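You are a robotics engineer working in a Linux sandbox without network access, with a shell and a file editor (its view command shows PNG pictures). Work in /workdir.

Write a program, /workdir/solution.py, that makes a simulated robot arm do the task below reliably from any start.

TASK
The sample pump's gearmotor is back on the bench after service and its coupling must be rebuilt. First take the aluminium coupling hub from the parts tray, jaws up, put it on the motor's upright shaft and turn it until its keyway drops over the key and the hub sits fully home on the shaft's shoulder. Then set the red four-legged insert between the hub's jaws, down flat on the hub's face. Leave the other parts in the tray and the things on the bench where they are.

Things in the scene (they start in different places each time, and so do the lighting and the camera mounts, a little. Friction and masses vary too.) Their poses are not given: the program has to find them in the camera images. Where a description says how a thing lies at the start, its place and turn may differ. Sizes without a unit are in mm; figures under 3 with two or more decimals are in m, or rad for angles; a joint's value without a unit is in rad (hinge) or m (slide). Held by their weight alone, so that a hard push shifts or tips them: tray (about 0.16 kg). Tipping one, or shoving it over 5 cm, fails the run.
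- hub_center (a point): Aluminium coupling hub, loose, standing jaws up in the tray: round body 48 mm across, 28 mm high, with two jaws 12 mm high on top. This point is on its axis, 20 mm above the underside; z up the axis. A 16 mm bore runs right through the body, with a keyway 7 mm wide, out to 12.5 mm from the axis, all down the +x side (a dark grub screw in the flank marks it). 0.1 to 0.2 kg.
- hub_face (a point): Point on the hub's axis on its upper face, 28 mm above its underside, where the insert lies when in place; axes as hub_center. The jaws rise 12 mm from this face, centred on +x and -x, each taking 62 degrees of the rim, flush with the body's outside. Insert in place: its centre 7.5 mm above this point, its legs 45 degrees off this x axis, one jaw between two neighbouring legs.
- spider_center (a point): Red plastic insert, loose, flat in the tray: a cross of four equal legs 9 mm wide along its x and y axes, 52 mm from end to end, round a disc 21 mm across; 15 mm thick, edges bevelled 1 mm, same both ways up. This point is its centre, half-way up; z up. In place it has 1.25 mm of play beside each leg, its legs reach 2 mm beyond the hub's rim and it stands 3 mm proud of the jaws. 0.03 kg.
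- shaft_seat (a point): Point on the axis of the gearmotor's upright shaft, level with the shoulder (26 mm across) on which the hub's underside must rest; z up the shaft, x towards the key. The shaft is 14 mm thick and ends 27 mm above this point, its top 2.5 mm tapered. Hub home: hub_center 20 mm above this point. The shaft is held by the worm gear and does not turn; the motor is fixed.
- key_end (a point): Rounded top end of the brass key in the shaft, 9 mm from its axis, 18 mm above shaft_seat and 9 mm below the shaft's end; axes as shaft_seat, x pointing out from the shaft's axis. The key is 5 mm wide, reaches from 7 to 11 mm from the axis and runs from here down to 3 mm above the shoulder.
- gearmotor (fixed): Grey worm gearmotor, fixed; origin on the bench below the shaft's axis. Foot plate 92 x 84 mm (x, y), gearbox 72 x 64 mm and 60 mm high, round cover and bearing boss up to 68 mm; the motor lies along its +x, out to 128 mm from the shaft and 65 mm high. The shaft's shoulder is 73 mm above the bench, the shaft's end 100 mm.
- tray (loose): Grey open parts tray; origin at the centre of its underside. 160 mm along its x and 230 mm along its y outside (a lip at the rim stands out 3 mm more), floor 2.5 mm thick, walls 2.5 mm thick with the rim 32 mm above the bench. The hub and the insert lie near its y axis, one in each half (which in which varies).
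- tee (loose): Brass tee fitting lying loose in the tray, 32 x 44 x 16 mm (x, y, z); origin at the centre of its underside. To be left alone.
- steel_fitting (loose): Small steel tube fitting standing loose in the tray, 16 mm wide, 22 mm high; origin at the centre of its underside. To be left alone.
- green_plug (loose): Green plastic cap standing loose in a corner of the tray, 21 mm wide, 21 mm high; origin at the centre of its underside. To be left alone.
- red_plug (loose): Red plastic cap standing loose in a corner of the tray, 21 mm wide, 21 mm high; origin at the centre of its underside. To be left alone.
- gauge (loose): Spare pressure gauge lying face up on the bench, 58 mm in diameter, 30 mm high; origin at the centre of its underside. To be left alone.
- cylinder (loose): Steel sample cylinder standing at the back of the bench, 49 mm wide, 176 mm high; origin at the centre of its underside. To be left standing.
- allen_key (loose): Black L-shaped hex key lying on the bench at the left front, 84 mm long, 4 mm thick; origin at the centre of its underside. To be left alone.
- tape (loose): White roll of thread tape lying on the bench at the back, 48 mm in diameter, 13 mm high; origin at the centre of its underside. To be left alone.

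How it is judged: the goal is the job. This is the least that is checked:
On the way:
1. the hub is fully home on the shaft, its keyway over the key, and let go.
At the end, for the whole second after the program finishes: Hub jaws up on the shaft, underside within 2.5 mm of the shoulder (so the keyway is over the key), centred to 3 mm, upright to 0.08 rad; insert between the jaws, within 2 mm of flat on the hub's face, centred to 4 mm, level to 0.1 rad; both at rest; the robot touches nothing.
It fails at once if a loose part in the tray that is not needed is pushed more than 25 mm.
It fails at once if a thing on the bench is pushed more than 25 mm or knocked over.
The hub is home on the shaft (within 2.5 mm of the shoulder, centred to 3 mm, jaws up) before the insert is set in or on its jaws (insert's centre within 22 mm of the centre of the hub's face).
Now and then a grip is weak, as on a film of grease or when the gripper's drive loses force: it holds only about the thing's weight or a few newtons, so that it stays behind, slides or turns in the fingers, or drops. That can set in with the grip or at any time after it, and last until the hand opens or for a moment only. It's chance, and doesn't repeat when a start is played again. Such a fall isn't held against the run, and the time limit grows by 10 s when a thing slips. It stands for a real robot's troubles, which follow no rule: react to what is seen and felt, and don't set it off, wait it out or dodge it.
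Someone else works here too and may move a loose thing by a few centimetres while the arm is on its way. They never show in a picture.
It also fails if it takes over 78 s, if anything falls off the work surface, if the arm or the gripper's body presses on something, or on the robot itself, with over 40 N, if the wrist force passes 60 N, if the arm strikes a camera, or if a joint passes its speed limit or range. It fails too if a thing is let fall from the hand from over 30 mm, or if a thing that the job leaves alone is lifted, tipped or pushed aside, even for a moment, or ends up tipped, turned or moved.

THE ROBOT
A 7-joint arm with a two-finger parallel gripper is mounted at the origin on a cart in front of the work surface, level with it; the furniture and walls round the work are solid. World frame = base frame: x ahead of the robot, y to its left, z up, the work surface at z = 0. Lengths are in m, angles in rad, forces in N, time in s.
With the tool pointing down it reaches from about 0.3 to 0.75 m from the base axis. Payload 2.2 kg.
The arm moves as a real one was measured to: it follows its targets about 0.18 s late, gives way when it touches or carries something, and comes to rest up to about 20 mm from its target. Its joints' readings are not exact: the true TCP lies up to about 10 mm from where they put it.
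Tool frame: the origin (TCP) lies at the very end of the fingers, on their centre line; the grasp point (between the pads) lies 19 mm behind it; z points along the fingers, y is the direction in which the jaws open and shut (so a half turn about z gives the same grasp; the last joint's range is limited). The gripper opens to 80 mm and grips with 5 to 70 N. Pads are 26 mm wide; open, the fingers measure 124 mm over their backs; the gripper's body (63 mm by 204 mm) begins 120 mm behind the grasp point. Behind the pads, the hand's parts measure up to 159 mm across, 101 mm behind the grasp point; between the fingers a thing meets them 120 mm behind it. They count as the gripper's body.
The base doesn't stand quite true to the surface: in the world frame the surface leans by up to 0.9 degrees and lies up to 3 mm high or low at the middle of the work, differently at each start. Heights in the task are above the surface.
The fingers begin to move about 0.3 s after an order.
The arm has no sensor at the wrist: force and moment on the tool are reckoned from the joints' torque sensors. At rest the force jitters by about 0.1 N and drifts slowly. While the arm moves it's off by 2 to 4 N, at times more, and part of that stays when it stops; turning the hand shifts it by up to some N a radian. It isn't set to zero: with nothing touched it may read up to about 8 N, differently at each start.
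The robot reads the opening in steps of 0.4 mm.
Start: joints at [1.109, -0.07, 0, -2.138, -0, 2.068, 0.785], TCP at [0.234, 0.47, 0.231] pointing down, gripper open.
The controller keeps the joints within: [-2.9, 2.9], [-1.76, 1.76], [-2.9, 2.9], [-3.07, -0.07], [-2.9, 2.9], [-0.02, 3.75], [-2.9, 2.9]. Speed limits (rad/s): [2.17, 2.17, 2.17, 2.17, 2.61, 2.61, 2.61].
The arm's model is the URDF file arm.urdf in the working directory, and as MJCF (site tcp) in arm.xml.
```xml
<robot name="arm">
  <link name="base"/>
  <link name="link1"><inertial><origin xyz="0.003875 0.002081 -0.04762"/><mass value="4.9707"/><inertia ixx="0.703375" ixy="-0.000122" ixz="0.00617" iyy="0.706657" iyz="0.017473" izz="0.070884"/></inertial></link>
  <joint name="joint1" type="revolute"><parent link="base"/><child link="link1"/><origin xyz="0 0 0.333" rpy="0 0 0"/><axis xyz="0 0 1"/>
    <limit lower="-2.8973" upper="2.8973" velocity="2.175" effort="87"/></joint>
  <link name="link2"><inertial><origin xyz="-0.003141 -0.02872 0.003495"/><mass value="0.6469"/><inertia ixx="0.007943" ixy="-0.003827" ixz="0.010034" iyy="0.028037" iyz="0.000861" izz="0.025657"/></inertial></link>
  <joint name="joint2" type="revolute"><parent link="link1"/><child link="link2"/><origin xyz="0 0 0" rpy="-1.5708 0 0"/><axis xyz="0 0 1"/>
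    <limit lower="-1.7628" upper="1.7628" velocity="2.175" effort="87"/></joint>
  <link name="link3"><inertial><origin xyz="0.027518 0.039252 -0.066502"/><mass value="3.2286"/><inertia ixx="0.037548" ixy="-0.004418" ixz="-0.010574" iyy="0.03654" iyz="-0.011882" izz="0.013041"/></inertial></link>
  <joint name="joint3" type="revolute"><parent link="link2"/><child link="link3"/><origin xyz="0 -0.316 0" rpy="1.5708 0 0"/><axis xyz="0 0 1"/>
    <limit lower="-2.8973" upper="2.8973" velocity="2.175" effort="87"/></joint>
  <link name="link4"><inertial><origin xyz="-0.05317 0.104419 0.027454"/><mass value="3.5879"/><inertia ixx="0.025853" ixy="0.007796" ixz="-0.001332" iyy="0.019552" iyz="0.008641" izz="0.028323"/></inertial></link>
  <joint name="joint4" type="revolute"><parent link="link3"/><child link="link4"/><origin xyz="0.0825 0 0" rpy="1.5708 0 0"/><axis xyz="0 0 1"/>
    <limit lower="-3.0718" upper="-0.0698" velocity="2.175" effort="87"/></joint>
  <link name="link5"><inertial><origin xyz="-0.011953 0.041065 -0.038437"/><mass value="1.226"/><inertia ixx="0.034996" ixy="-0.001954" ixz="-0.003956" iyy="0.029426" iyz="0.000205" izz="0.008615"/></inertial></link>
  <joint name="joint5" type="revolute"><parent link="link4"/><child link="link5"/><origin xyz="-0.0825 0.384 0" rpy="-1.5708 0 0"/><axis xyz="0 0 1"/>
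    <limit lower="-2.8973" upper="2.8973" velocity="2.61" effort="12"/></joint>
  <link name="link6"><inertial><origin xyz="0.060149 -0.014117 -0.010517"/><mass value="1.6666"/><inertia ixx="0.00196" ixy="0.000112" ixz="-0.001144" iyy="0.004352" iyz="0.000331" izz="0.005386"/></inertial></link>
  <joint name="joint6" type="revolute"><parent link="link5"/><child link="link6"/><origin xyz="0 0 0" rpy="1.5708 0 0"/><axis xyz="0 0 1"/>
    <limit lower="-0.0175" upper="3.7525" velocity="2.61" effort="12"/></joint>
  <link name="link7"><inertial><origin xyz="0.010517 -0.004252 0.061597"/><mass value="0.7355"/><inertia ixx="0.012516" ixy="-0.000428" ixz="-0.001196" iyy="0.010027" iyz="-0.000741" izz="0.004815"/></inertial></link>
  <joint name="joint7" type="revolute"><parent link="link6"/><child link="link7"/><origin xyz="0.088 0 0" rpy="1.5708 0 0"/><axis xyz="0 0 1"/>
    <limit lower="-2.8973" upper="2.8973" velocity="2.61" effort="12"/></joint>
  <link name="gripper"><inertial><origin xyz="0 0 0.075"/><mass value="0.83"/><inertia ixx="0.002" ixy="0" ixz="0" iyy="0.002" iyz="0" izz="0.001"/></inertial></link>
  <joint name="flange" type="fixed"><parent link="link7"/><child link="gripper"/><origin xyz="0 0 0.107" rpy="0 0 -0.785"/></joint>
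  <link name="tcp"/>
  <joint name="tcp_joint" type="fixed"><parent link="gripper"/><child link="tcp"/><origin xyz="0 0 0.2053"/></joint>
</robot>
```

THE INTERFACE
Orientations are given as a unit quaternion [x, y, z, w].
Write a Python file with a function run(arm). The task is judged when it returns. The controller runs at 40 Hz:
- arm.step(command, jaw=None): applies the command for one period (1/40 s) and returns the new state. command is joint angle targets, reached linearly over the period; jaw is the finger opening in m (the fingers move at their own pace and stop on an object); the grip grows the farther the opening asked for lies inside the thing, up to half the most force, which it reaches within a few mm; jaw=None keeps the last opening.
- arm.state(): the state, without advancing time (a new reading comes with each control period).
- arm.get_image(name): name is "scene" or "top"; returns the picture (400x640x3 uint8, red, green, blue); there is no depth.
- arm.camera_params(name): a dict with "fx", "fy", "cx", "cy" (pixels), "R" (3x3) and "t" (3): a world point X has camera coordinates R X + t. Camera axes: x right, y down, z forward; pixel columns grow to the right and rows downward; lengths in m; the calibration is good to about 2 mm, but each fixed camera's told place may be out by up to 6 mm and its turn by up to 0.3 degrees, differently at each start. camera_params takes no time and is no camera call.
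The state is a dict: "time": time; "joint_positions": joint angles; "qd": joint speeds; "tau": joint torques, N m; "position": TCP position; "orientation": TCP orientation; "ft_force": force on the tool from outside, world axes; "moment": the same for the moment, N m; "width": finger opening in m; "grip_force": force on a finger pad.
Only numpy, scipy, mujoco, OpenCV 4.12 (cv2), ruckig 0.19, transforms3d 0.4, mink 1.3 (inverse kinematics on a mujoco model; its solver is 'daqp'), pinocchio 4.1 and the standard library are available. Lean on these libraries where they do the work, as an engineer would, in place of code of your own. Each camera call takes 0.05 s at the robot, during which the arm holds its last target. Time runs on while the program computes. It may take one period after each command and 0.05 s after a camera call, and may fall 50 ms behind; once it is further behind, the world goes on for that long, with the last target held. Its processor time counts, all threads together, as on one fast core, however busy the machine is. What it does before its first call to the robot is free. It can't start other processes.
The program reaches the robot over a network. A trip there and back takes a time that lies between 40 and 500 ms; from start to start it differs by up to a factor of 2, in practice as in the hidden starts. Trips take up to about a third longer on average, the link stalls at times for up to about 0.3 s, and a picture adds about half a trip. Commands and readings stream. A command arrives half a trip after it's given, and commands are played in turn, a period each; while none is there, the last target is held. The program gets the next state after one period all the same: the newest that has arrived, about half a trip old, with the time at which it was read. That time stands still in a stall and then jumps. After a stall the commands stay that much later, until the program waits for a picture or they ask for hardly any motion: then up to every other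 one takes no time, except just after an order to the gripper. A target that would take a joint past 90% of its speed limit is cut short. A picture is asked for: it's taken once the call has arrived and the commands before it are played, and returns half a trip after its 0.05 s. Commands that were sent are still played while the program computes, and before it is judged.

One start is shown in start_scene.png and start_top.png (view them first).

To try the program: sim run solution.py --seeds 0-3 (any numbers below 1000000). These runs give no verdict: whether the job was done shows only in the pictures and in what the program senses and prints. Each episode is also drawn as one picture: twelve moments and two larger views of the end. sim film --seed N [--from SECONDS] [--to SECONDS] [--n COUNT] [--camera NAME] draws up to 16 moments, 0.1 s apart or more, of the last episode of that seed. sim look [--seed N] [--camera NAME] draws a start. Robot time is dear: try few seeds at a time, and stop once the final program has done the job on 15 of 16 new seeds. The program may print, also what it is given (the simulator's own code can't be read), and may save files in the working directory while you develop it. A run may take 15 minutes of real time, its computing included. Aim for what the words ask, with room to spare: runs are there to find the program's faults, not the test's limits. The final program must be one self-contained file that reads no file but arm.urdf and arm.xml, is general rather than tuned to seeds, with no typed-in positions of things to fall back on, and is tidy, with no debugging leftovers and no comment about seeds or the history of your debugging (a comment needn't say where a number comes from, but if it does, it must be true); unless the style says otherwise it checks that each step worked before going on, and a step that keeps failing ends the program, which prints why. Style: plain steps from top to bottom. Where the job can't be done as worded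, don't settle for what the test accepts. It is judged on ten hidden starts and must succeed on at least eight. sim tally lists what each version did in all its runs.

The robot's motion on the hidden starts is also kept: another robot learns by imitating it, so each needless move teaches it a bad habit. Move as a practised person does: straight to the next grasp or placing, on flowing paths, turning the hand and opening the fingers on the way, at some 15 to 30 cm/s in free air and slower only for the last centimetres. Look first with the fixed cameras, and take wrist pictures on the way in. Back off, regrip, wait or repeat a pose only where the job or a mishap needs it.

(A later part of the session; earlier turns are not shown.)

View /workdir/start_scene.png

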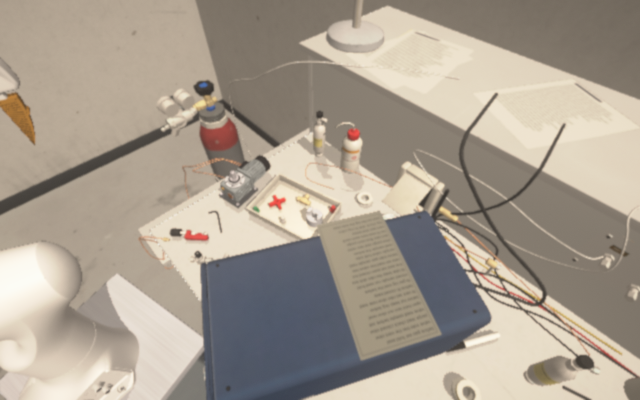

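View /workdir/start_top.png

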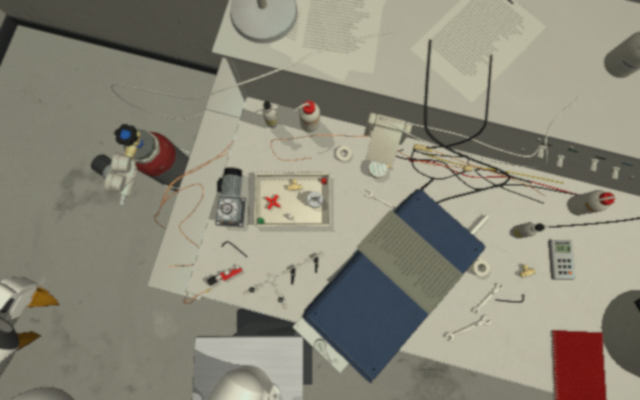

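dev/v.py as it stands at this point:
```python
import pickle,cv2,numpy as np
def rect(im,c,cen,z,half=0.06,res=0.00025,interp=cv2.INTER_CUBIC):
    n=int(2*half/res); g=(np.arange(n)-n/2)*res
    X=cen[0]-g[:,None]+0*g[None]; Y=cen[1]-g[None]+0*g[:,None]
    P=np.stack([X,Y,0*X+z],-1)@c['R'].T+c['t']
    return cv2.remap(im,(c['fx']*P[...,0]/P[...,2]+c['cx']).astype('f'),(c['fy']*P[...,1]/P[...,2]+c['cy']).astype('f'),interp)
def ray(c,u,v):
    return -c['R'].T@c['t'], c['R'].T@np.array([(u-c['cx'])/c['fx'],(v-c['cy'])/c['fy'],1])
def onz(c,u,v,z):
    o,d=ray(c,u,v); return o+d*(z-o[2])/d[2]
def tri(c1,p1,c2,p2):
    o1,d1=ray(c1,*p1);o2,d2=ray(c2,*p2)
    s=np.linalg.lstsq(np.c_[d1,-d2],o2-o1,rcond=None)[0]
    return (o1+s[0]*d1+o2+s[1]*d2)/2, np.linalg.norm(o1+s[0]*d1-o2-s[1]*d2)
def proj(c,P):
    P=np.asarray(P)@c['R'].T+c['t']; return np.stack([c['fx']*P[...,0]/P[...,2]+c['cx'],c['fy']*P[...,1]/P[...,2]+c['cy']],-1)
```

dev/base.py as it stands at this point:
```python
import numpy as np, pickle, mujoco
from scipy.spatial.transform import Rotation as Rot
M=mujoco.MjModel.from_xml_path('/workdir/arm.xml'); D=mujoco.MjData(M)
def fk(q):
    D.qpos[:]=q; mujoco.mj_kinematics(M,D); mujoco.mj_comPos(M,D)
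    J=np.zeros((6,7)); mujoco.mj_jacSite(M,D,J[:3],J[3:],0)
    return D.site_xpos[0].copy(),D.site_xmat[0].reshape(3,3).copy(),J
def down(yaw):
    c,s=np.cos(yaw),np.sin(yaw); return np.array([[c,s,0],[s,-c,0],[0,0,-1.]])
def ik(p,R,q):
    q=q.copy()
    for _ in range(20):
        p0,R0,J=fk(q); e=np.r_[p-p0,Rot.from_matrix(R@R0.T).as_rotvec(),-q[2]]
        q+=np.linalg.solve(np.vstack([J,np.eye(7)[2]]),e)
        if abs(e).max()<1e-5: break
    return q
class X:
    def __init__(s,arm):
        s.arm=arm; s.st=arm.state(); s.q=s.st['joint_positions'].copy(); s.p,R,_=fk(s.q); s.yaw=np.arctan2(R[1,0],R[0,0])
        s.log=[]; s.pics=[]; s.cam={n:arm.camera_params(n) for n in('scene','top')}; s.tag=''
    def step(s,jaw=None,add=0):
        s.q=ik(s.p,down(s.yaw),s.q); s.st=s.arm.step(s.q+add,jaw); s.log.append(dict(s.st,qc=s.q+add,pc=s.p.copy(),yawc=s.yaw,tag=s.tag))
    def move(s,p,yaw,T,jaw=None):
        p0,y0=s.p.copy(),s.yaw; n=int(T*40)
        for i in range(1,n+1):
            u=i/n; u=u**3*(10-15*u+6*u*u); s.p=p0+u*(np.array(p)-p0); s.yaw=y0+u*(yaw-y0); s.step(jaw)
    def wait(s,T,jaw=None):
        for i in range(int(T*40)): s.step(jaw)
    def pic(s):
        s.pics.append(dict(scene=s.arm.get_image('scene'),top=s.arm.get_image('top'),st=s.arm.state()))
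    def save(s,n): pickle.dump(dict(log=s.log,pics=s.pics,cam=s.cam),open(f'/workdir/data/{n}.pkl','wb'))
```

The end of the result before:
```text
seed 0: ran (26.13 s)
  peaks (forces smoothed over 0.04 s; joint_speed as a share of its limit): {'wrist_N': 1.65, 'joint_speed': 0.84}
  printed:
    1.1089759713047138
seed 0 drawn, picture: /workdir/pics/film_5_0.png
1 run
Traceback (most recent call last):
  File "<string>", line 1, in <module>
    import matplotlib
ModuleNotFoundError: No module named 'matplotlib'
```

```bash
cd /workdir/dev; cat >> v.py <<'E'
def plot(series,fn='/tmp/plot.png',W=1600,H=220):
    out=[]
    for name,t,Y in series:
        Y=np.asarray(Y).reshape(len(t),-1); t=np.asarray(t); im=np.full((H,W,3),255,np.uint8)
        lo,hi=np.nanmin(Y),np.nanmax(Y); hi+=1e-9
        fx=lambda t_:60+(t_-t[0])/(t[-1]-t[0])*(W-70); fy=lambda y:H-15-(y-lo)/(hi-lo)*(H-30)
        st=10**np.floor(np.log10((hi-lo)/2)); st*=2 if (hi-lo)/st>10 else 1
        for y in np.arange(np.ceil(lo/st)*st,hi,st):
            cv2.line(im,(60,int(fy(y))),(W,int(fy(y))),(225,)*3); cv2.putText(im,'%.4g'%y,(2,int(fy(y))+4),0,.4,(0,0,0))
        for s in np.arange(np.ceil(t[0]),t[-1],1):
            cv2.line(im,(int(fx(s)),0),(int(fx(s)),H-12),(225,)*3); cv2.putText(im,'%g'%s,(int(fx(s))-5,H-2),0,.4,(0,0,0))
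        for k in range(Y.shape[1]):
            cv2.polylines(im,[np.c_[fx(t),fy(Y[:,k])].astype(np.int32)],0,[(0,0,255),(0,160,0),(255,0,0),(0,0,0),(200,0,200),(0,170,220),(200,200,0)][k%7],1,cv2.LINE_AA)
        cv2.putText(im,name,(70,14),0,.5,(0,0,0)); out.append(im)
    cv2.imwrite(fn,np.vstack(out))
def crop(im,c,P,h=40,f=5,w=None):
    w=w or h
    u,v=np.round(proj(c,P)).astype(int); a=cv2.getRectSubPix(im,(2*w+1,2*h+1),(float(u),float(v)))
    return cv2.resize(a,None,fx=f,fy=f,interpolation=cv2.INTER_CUBIC)[...,::-1].copy()
def grid(T,n,fn='/tmp/a.png'):
    T=list(T)+[T[0]*0]*(-len(T)%n); cv2.imwrite(fn,np.vstack([np.hstack(T[i:i+n]) for i in range(0,len(T),n)]))
E
python -c "
from v import *
d=pickle.load(open('../data/e1.pkl','rb'));L=d['log'];g=lambda k:np.array([l[k] for l in L])
t=g('time')
plot([('p-pc mm',t,np.clip(1e3*(g('position')-g('pc')),-25,25)),('q-qc mrad',t,np.clip(1e3*(g('joint_positions')-g('qc')),-40,40)),('F',t,g('ft_force')),('M',t,g('moment')),('w',t,g('width')*1e3)])
m=g('tag')=='slow';t=t[m]
plot([(n,t,1e3*np.c_[g('position')[m,i],g('pc')[m,i]]) for i,n in enumerate('xyz')]+[('q-qc',t,1e3*(g('joint_positions')-g('qc'))[m]),('F',t,g('ft_force')[m])],'/tmp/p2.png')
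grid([crop(p[n],d['cam'][n],p['st']['position'],45,4) for n in('scene','top') for p in d['pics'][1:]],4)
"
```

View /tmp/plot.png

View /tmp/p2.png

View /tmp/a.png

View /workdir/pics/film_5_0.png

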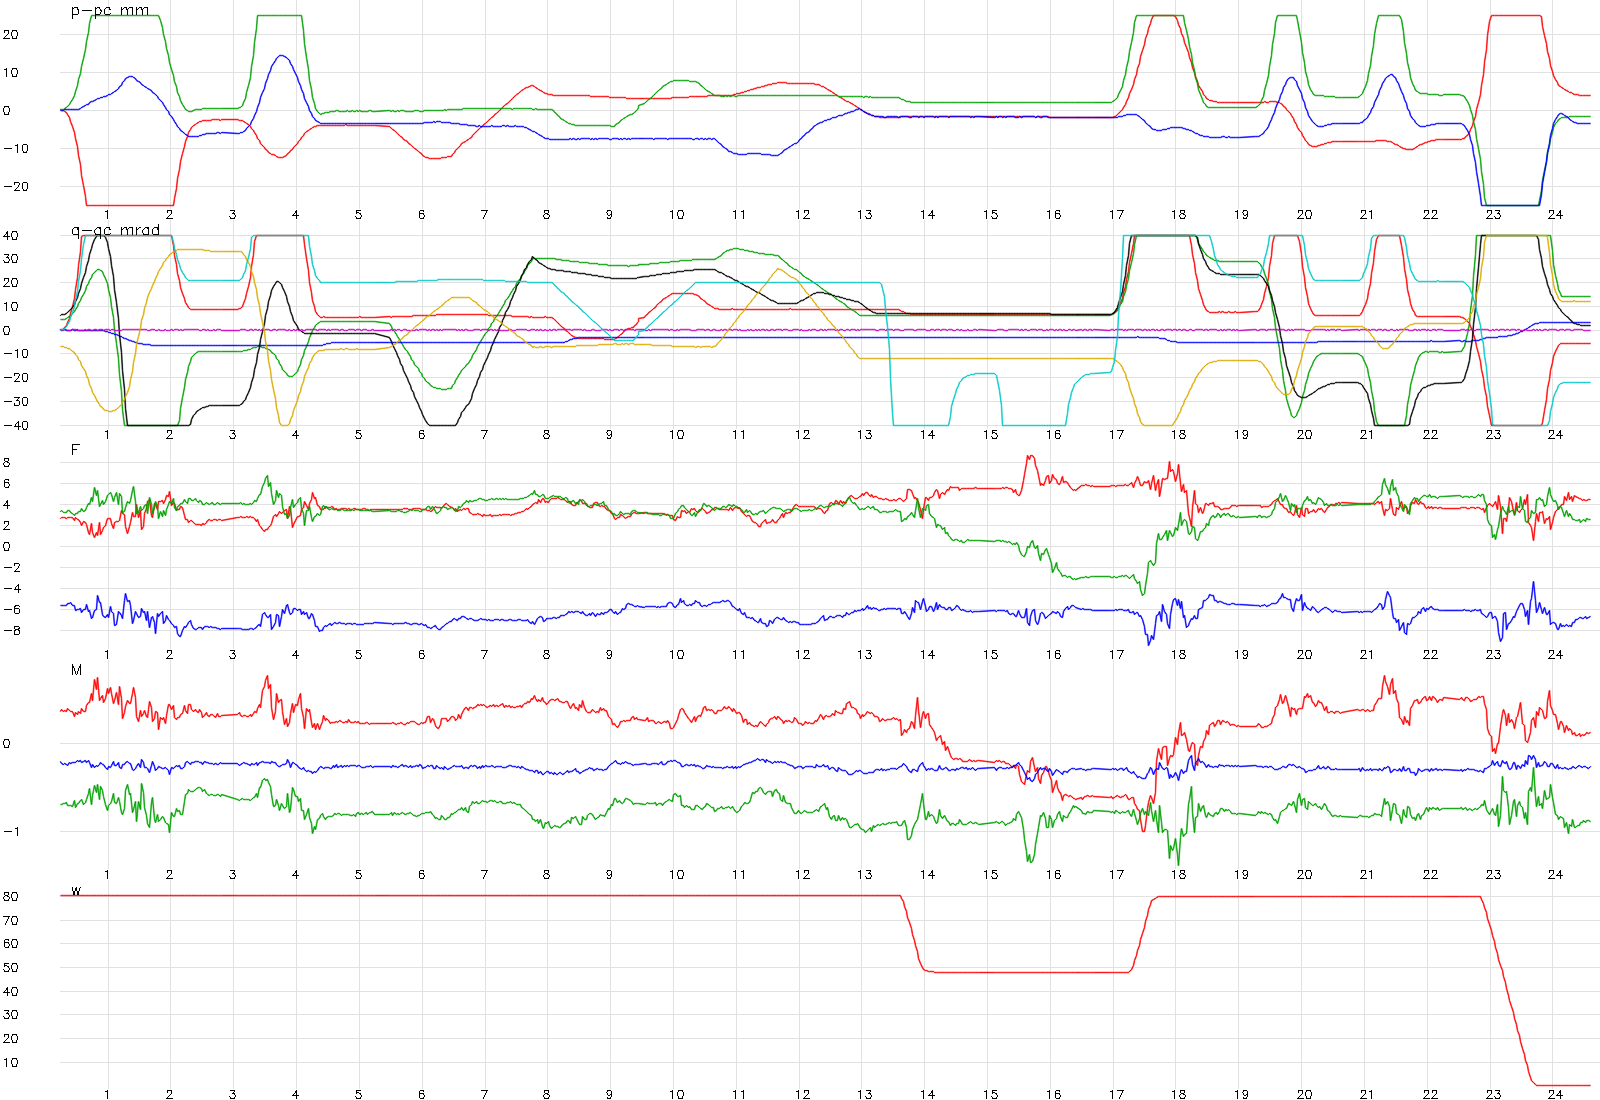

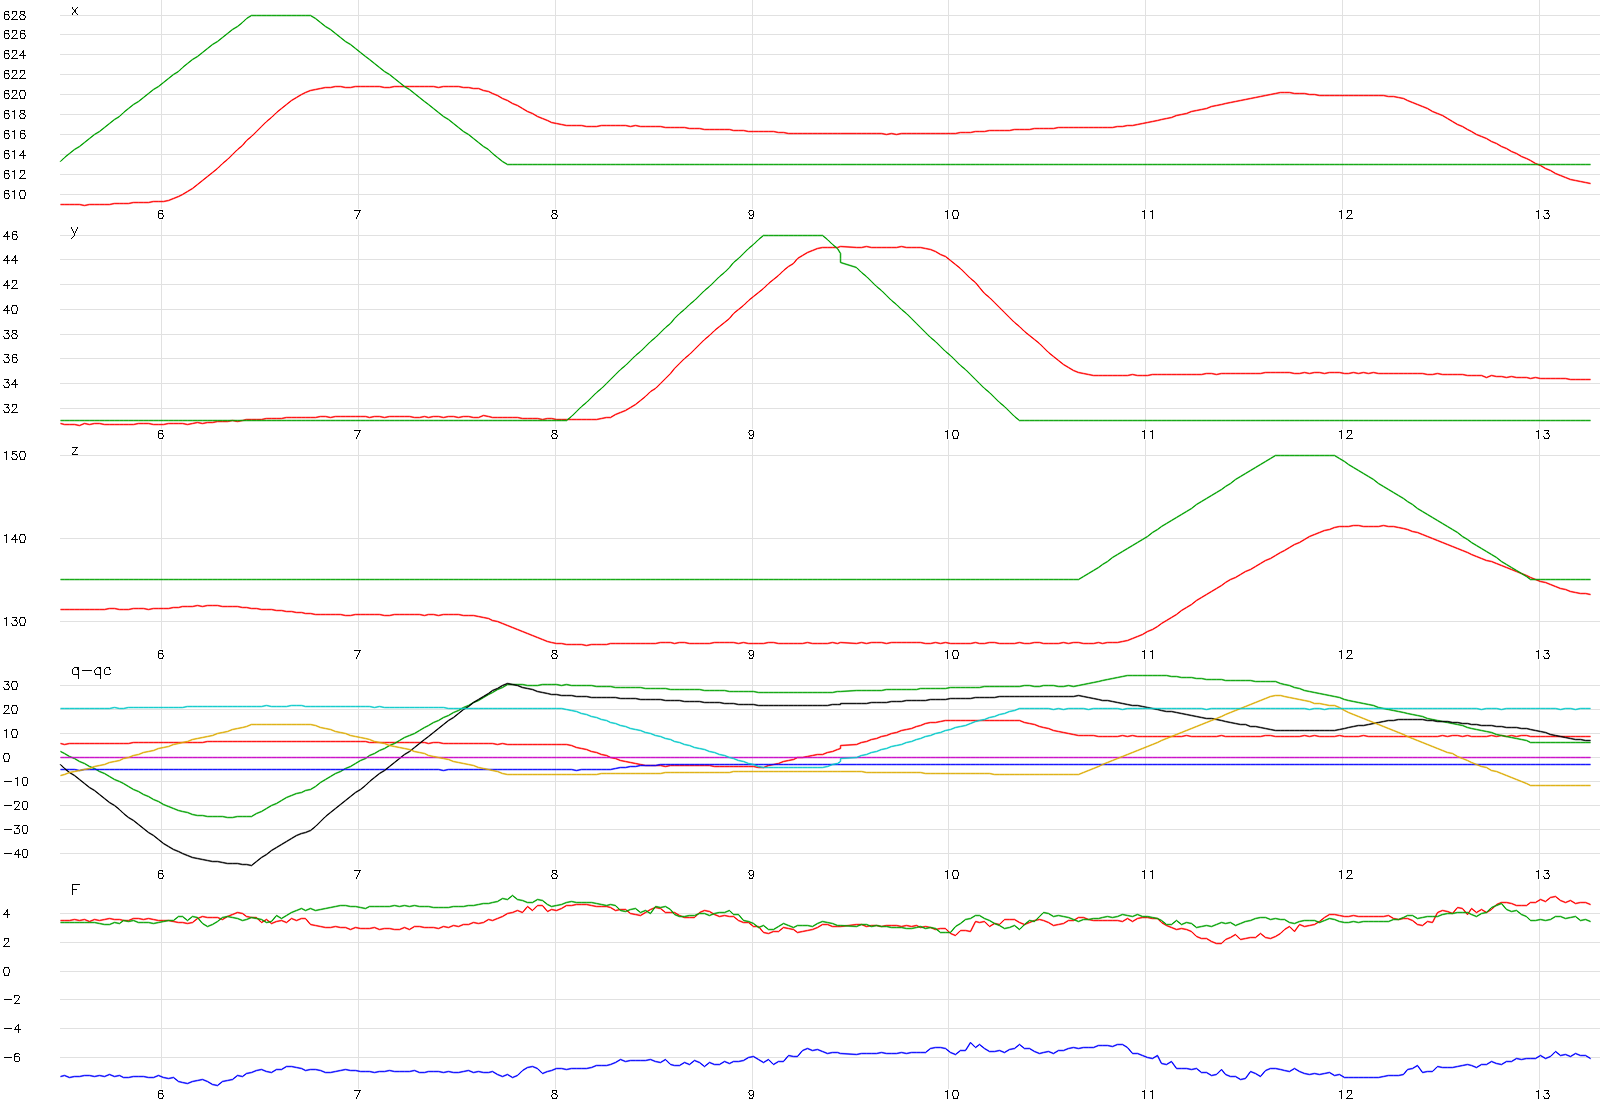

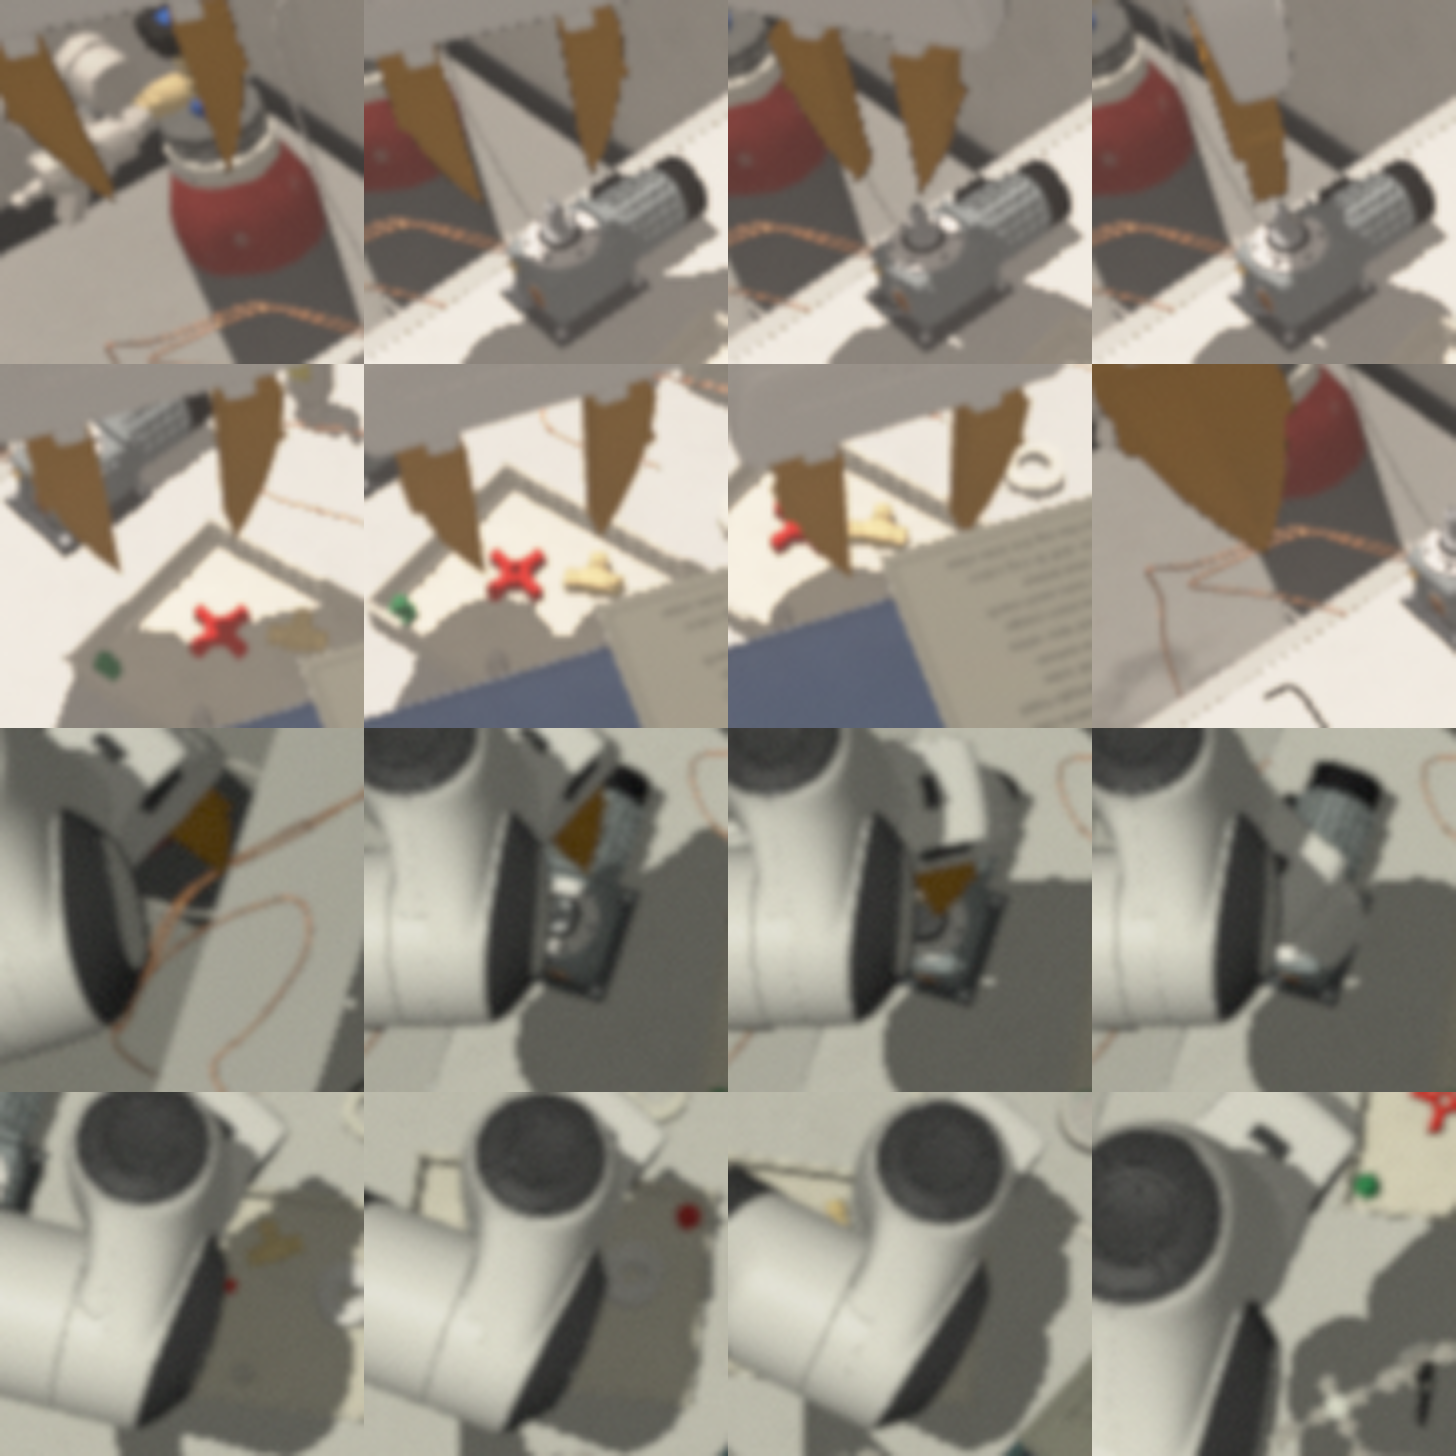

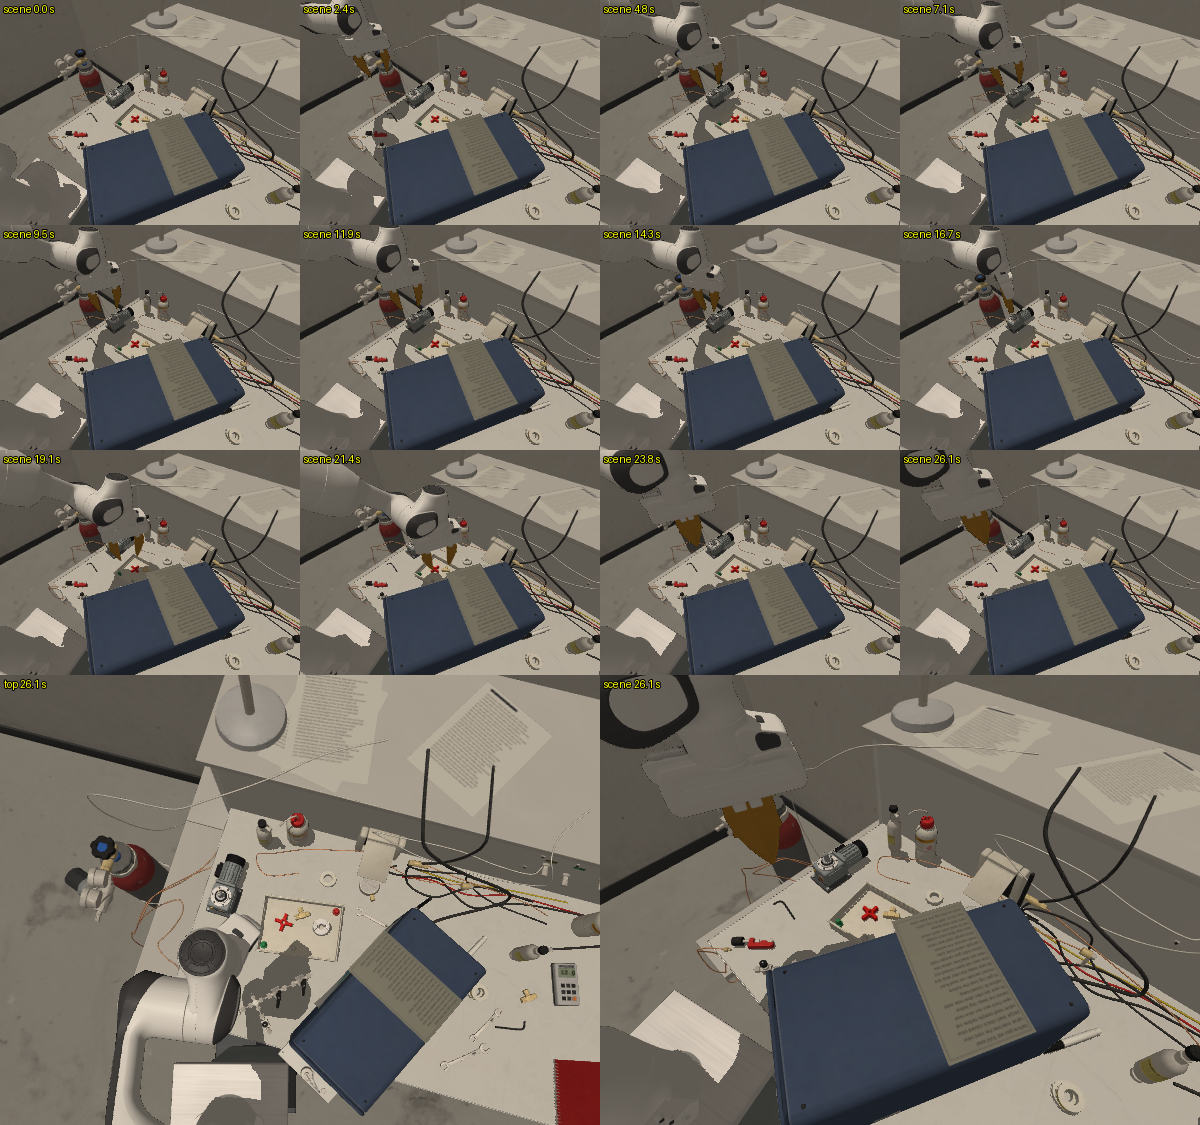

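```bash
cd /workdir/dev; for g in egl osmesa; do MUJOCO_GL=$g python -c "
import mujoco
m=mujoco.MjModel.from_xml_string('<mujoco/>');r=mujoco.Renderer(m);print('ok')" 2>&1 | tail -1; done; which gcc cc
cat > id1.py <<'E'
from v import *; from base import *
from scipy.optimize import least_squares
np.set_printoptions(precision=3,suppress=True,linewidth=150)
d=pickle.load(open('../data/e1.pkl','rb'));L=d['log'];g=lambda k:np.array([l[k] for l in L])
t=g('time');q=g('joint_positions');qd=g('qd');qc=g('qc')
print(np.unique(np.round(np.diff(t),3),return_counts=True))
print(np.round(t[:12],3))
print(g('qd')[190:200], np.diff(q,axis=0)[190:200]*1e3)
# gravity residual
for i in range(0,len(t),60):
    D.qpos[:]=q[i];D.qvel[:]=0;mujoco.mj_forward(M,D); print(round(t[i],2),L[i]['tau']-D.qfrc_bias,(qc[i]-q[i])*1e3)
E
python id1.py
```

```text
AttributeError: 'NoneType' object has no attribute 'eglQueryString'
AttributeError: 'NoneType' object has no attribute 'glGetError'
(array([0.   , 0.008, 0.017, 0.025, 0.083, 0.092, 0.25 , 0.258]), array([  4,   1,   1, 896,   1,   1,   6,   1]))
[0.233 0.258 0.283 0.308 0.333 0.358 0.383 0.408 0.433 0.458 0.483 0.508]
[[ 0.002 -0.002  0.001  0.    -0.     0.001 -0.   ]
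 [ 0.001 -0.002  0.001  0.     0.    -0.001  0.   ]
 [-0.001  0.    -0.001 -0.     0.    -0.    -0.002]
 [ 0.002  0.001 -0.001  0.     0.    -0.001  0.001]
 [ 0.     0.001  0.    -0.001 -0.    -0.     0.002]
 [-0.001  0.001 -0.     0.001  0.001 -0.    -0.001]
 [-0.002 -0.002  0.    -0.002 -0.001  0.     0.   ]
 [ 0.     0.001  0.002  0.002 -0.001 -0.002  0.001]
 [-0.001 -0.     0.001 -0.    -0.    -0.     0.001]
 [ 0.     0.002 -0.001  0.001 -0.     0.002 -0.001]] [[-0.057 -0.028  0.048  0.023 -0.078  0.003 -0.004]
 [ 0.078  0.101  0.013 -0.025  0.038  0.045  0.061]
 [-0.072 -0.04  -0.006 -0.022  0.036 -0.084 -0.079]
 [ 0.042 -0.021 -0.001  0.03  -0.036  0.06   0.036]
 [-0.038  0.016 -0.002  0.006  0.033 -0.037 -0.057]
 [ 0.021  0.001 -0.097 -0.006 -0.059  0.057  0.038]
 [ 0.053  0.072  0.11  -0.043  0.051 -0.042  0.048]
 [-0.071 -0.088 -0.032  0.031 -0.006 -0.022 -0.057]
 [ 0.039  0.028  0.024 -0.034 -0.019  0.05   0.064]
 [ 0.031 -0.05  -0.023  0.047 -0.002  0.012 -0.076]]
0.23 [ 0.573 -3.622  0.565  1.534  0.364 -0.496 -0.214] [-0.002 -4.362 -0.001 -6.216 -0.013  6.98   0.062]
1.73 [-1.165 -3.867 -0.84   3.328 -0.399 -0.39  -0.741] [-98.624 118.021   6.453 142.882  -0.018 -20.321 -80.101]
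3.46 [-5.961 -3.754 -4.502  2.353 -0.809 -0.845 -0.763] [-69.628   7.208   6.413   0.436  -0.006  -3.175 -79.911]
4.96 [-2.071 -4.807 -1.474  2.45  -0.599 -0.033 -0.766] [ -5.437  -3.556   5.261   1.627  -0.042   7.998 -20.075]
6.68 [-2.773 -4.16  -2.181  3.423 -0.746 -0.41  -0.793] [ -6.637  15.265   5.266  32.803  -0.056 -13.592 -21.317]
8.18 [-2.71  -6.098 -2.192  0.897 -0.916 -0.62  -0.875] [ -2.386 -29.716   5.28  -25.008  -0.024   7.027 -17.035]
9.68 [-2.492 -5.652 -1.994  1.293 -0.377 -0.275 -0.147] [ -9.111 -27.975   3.003 -22.941  -0.02    6.373  -3.648]
11.18 [-3.059 -6.37  -2.379  1.867 -0.59  -0.59  -0.61 ] [ -8.761 -33.326   3.039 -18.17   -0.048 -10.148 -20.069]
12.68 [-3.337 -4.572 -2.639  1.185 -0.713 -0.736 -0.684] [ -8.792 -11.559   2.989 -13.549  -0.02    2.869 -20.081]
14.18 [-1.887 -3.135 -1.326  0.22  -0.212 -0.565  0.12 ] [ -6.558  -6.256   3.031  -6.856  -0.022  11.915 144.322]
15.92 [-0.569 -4.061  0.064  0.725  0.163 -0.424  0.211] [ -6.548  -6.247   3.016  -6.848   0.017  11.9   261.382]
17.64 [-0.943 -7.976  0.031  1.273  0.345 -0.183 -1.076] [ -80.687  -83.176    3.047 -110.408   -0.028   45.321 -480.483]
19.37 [-2.378 -4.956 -1.769  1.009 -0.715  0.026 -0.784] [-10.689 -26.836   5.108 -22.462  -0.03   13.839 -25.151]
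21.09 [-3.352 -3.125 -2.845  3.333 -0.969  0.109 -0.808] [-19.745  21.971   4.88   31.248   0.01    1.327 -34.462]
22.82 [-2.845 -5.463 -2.793  3.642 -1.042  0.265 -0.762] [  9.804 -54.869   4.366 -26.349  -0.046 -18.046  -5.159]
24.32 [-1.072 -3.813 -1.605  2.442 -0.43  -1.048  0.257] [  5.652 -13.984  -3.033  -3.342   0.017 -12.147  22.199]
which: no gcc in (/usr/local/sbin:/usr/local/bin:/usr/sbin:/usr/bin:/sbin:/bin)
which: no cc in (/usr/local/sbin:/usr/local/bin:/usr/sbin:/usr/bin:/sbin:/bin)
```

```bash
cd /workdir/dev; cat > f1.py <<'E'
from v import *; from base import *
d=pickle.load(open('../data/e1.pkl','rb'))
T=[]
for i,n in [(2,'scene'),(3,'scene'),(4,'scene'),(5,'scene'),(8,'scene'),(0,'top')]:
    p=d['pics'][i];c=d['cam'][n];st=p['st'];R=Rot.from_quat(st['orientation']).as_matrix();P=st['position'];w=st['width']/2
    C=P-R[:,2]*.04;f=6;h=50
    im=crop(p[n],c,C,h,f);o=np.round(proj(c,C))-h
    for s in(-1,1):
        for z in(0,-.038,-.09):
            uv=(proj(c,P+np.array([[-.013,s*w,z],[.013,s*w,z]])@R.T)-o+.5)*f-.5
            cv2.polylines(im,[uv.astype(np.int32)],0,(0,255,0))
    T.append(im)
grid(T,3)
E
python f1.py
```

View /tmp/a.png

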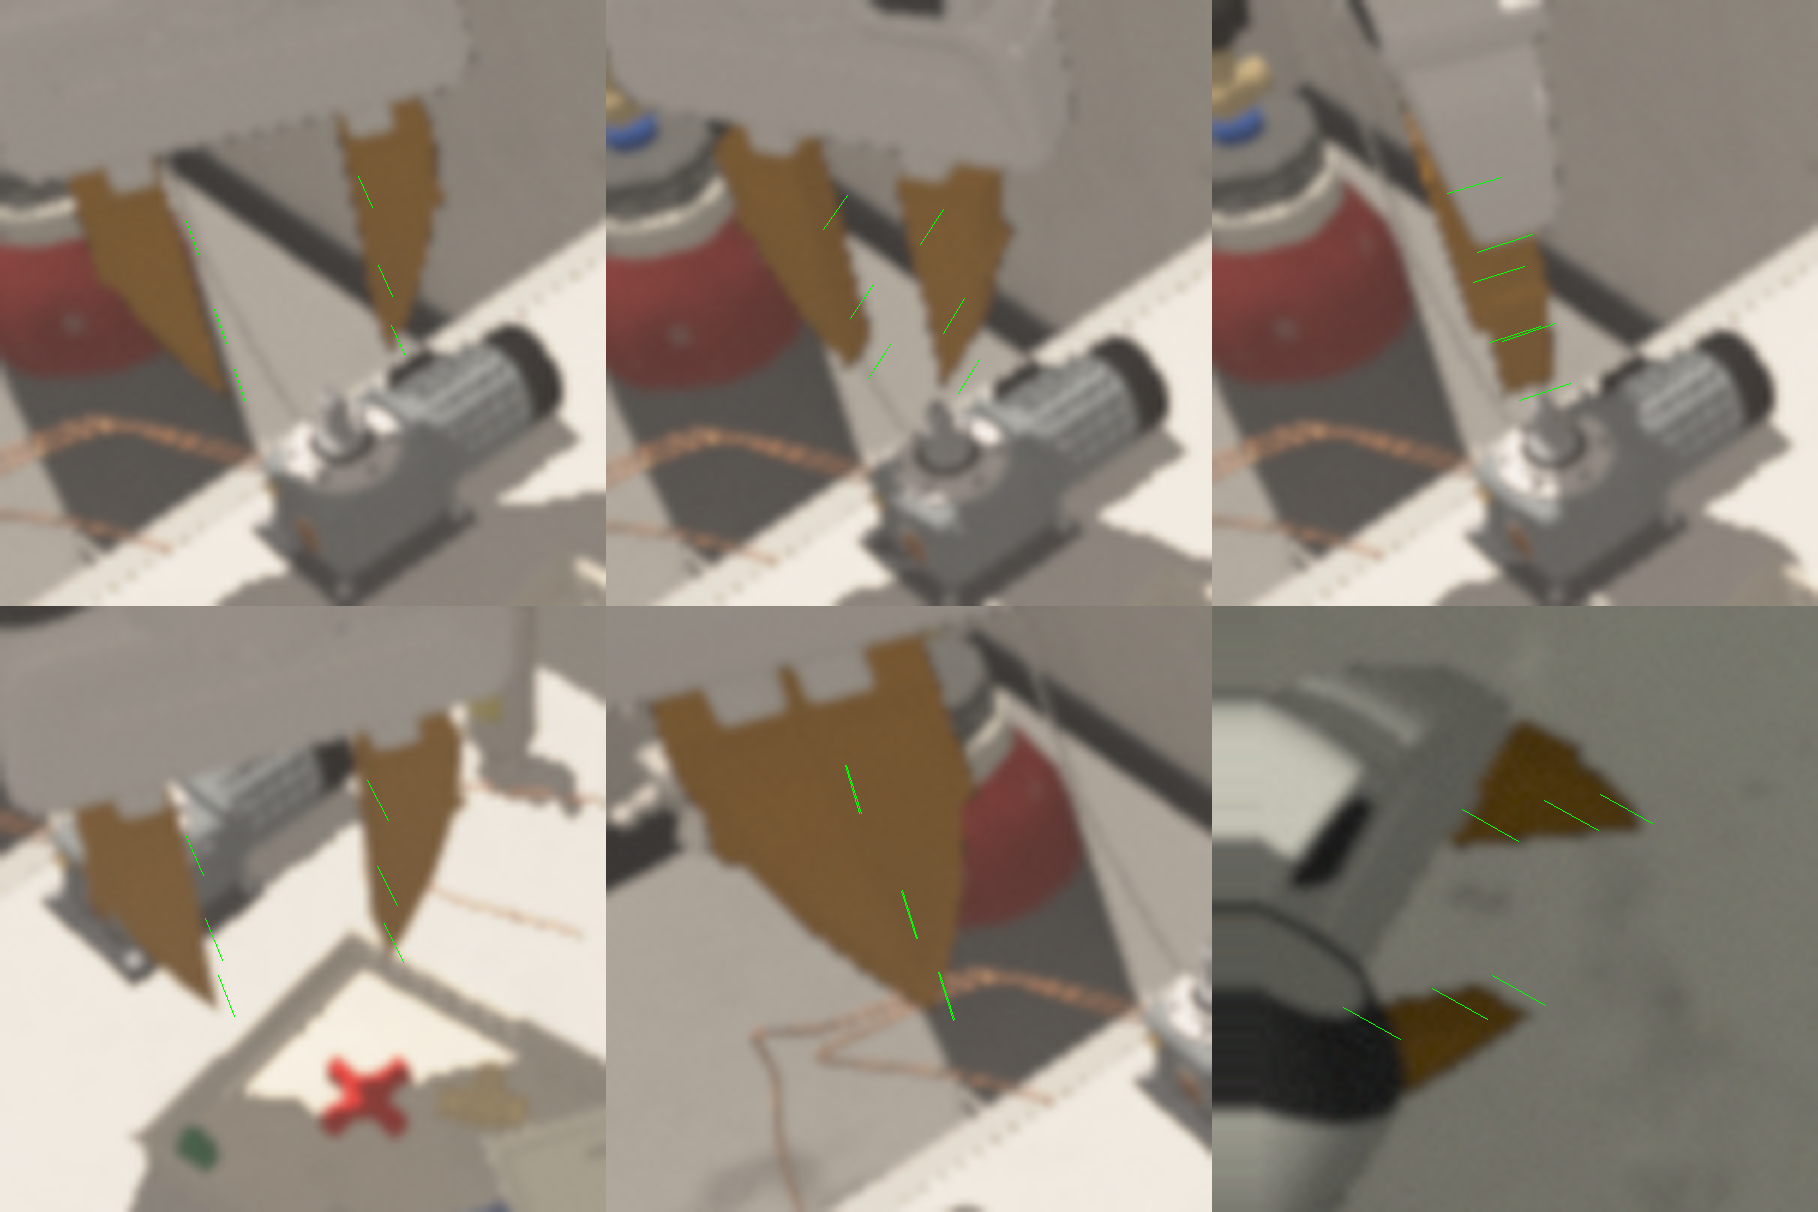

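```bash
cd /workdir/dev; sed -i 's/def ik(p,R,q):/def ik(p,R,q,q3=0):/; s/,-q\[2\]\]/,q3-q[2]]/; s/s.tag=.."$//' base.py
python - <<'E'
import re
s=open('base.py').read()
s=s.replace("s.q=ik(s.p,down(s.yaw),s.q)","s.q=ik(s.p,down(s.yaw),s.q,s.q3)").replace("s.log=[];","s.q3=0; s.log=[];")
s=s.replace("def move(s,p,yaw,T,jaw=None):\n        p0,y0=s.p.copy(),s.yaw;","def move(s,p,yaw,T,jaw=None,q3=None):\n        a=s.q3; q3=a if q3 is None else q3; p0,y0=s.p.copy(),s.yaw;").replace("s.yaw=y0+u*(yaw-y0);","s.yaw=y0+u*(yaw-y0); s.q3=a+u*(q3-a);")
open('base.py','w').write(s)
E
python - <<'E'
from base import *
np.set_printoptions(precision=3,suppress=True,linewidth=150)
for p in ([.62,.03,.11],[.47,.08,.11],[.55,-.1,.02],[.5,-.25,.02],[.62,-.25,.02]):
  q=np.array([0,.3,0,-2.1,0,2.4,0])
  for q3 in (0,-.3,-.6,-.9,-1.2,-1.5):
    for k in range(3): q=ik(np.array(p),down(.9),q,q3+.2-.1*k)
    fk(q); w=D.xpos[5]-D.xpos[7]; print(p,q,'az',round(np.degrees(np.arctan2(w[1],-w[0]))),'elbow',D.xpos[4], 'sv',np.linalg.svd(fk(q)[2])[1][-1].round(3))
E
```

```text
[0.62, 0.03, 0.11] [ 0.048  0.343  0.    -1.917 -0.     2.26  -0.067] az -3 elbow [0.184 0.009 0.603] sv 0.178
[0.62, 0.03, 0.11] [ 0.327  0.358 -0.3   -1.916  0.134  2.254 -0.154] az 2 elbow [0.183 0.036 0.601] sv 0.173
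[0.62, 0.03, 0.11] [ 0.601  0.409 -0.6   -1.91   0.289  2.233 -0.255] az 8 elbow [0.181 0.068 0.596] sv 0.16
[0.62, 0.03, 0.11] [ 0.859  0.521 -0.9   -1.896  0.494  2.177 -0.384] az 15 elbow [0.181 0.111 0.582] sv 0.146
[0.62, 0.03, 0.11] [ 1.07   0.752 -1.2   -1.867  0.794  2.037 -0.555] az 25 elbow [0.182 0.172 0.543] sv 0.151
[0.62, 0.03, 0.11] [ 1.172  1.157 -1.5   -1.828  1.183  1.736 -0.723] az 35 elbow [0.189 0.237 0.455] sv 0.176
[0.47, 0.08, 0.11] [ 0.169 -0.039  0.    -2.446 -0.     2.407  0.054] az -10 elbow [0.069 0.012 0.652] sv 0.219
[0.47, 0.08, 0.11] [ 0.468 -0.041 -0.3   -2.446 -0.018  2.407  0.067] az -10 elbow [0.07  0.008 0.652] sv 0.197
[0.47, 0.08, 0.11] [ 0.768 -0.047 -0.6   -2.446 -0.04   2.407  0.083] az -11 elbow [0.071 0.003 0.652] sv 0.149
[0.47, 0.08, 0.11] [ 1.067 -0.062 -0.9   -2.445 -0.073  2.405  0.107] az -13 elbow [ 0.072 -0.004  0.652] sv 0.101
[0.47, 0.08, 0.11] [ 1.365 -0.106 -1.2   -2.444 -0.146  2.4    0.16 ] az -16 elbow [ 0.075 -0.019  0.65 ] sv 0.06
[0.47, 0.08, 0.11] [ 1.678 -0.489 -1.5   -2.408 -0.651  2.257  0.522] az -36 elbow [ 0.097 -0.134  0.615] sv 0.1
[0.55, -0.1, 0.02] [-0.18   0.348  0.    -2.191 -0.     2.539 -0.295] az 10 elbow [ 0.182 -0.033  0.602] sv 0.203
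[0.55, -0.1, 0.02] [ 0.125  0.365 -0.3   -2.188  0.185  2.53  -0.423] az 18 elbow [ 0.188 -0.001  0.6  ] sv 0.195
[0.55, -0.1, 0.02] [ 0.428  0.424 -0.6   -2.176  0.396  2.495 -0.567] az 26 elbow [0.194 0.037 0.593] sv 0.171
[0.55, -0.1, 0.02] [ 0.718  0.56  -0.9   -2.152  0.669  2.406 -0.744] az 36 elbow [0.202 0.09  0.573] sv 0.158
[0.55, -0.1, 0.02] [ 0.965  0.858 -1.2   -2.111  1.033  2.179 -0.949] az 48 elbow [0.21  0.169 0.517] sv 0.176
[0.55, -0.1, 0.02] [ 1.095  1.415 -1.5   -2.077  1.468  1.707 -1.084] az 56 elbow [0.217 0.241 0.376] sv 0.207
[0.5, -0.25, 0.02] [-0.464  0.348  0.    -2.191 -0.     2.539 -0.579] az 27 elbow [ 0.166 -0.083  0.602] sv 0.203
[0.5, -0.25, 0.02] [-0.158  0.365 -0.3   -2.188  0.185  2.53  -0.706] az 34 elbow [ 0.18  -0.053  0.6  ] sv 0.195
[0.5, -0.25, 0.02] [ 0.144  0.424 -0.6   -2.176  0.396  2.495 -0.851] az 42 elbow [ 0.197 -0.019  0.593] sv 0.171
[0.5, -0.25, 0.02] [ 0.435  0.56  -0.9   -2.152  0.669  2.406 -1.028] az 52 elbow [0.219 0.03  0.573] sv 0.158
[0.5, -0.25, 0.02] [ 0.681  0.858 -1.2   -2.111  1.033  2.179 -1.233] az 64 elbow [0.249 0.103 0.517] sv 0.176
[0.5, -0.25, 0.02] [ 0.811  1.415 -1.5   -2.077  1.468  1.707 -1.368] az 72 elbow [0.275 0.17  0.376] sv 0.207
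[0.62, -0.25, 0.02] [-0.383  0.614  0.    -1.737 -0.     2.351 -0.498] az 22 elbow [ 0.231 -0.093  0.544] sv 0.161
[0.62, -0.25, 0.02] [-0.117  0.639 -0.3   -1.731  0.246  2.333 -0.647] az 31 elbow [ 0.247 -0.054  0.54 ] sv 0.159
[0.62, -0.25, 0.02] [ 0.137  0.72  -0.6   -1.715  0.51   2.274 -0.8  ] az 39 elbow [ 0.263 -0.011  0.526] sv 0.155
[0.62, -0.25, 0.02] [ 0.361  0.877 -0.9   -1.688  0.805  2.153 -0.952] az 48 elbow [0.281 0.037 0.496] sv 0.153
[0.62, -0.25, 0.02] [ 0.527  1.134 -1.2   -1.657  1.135  1.943 -1.079] az 55 elbow [0.297 0.084 0.439] sv 0.159
[0.62, -0.25, 0.02] [ 0.604  1.483 -1.5   -1.639  1.488  1.647 -1.143] az 59 elbow [0.306 0.111 0.355] sv 0.167
```

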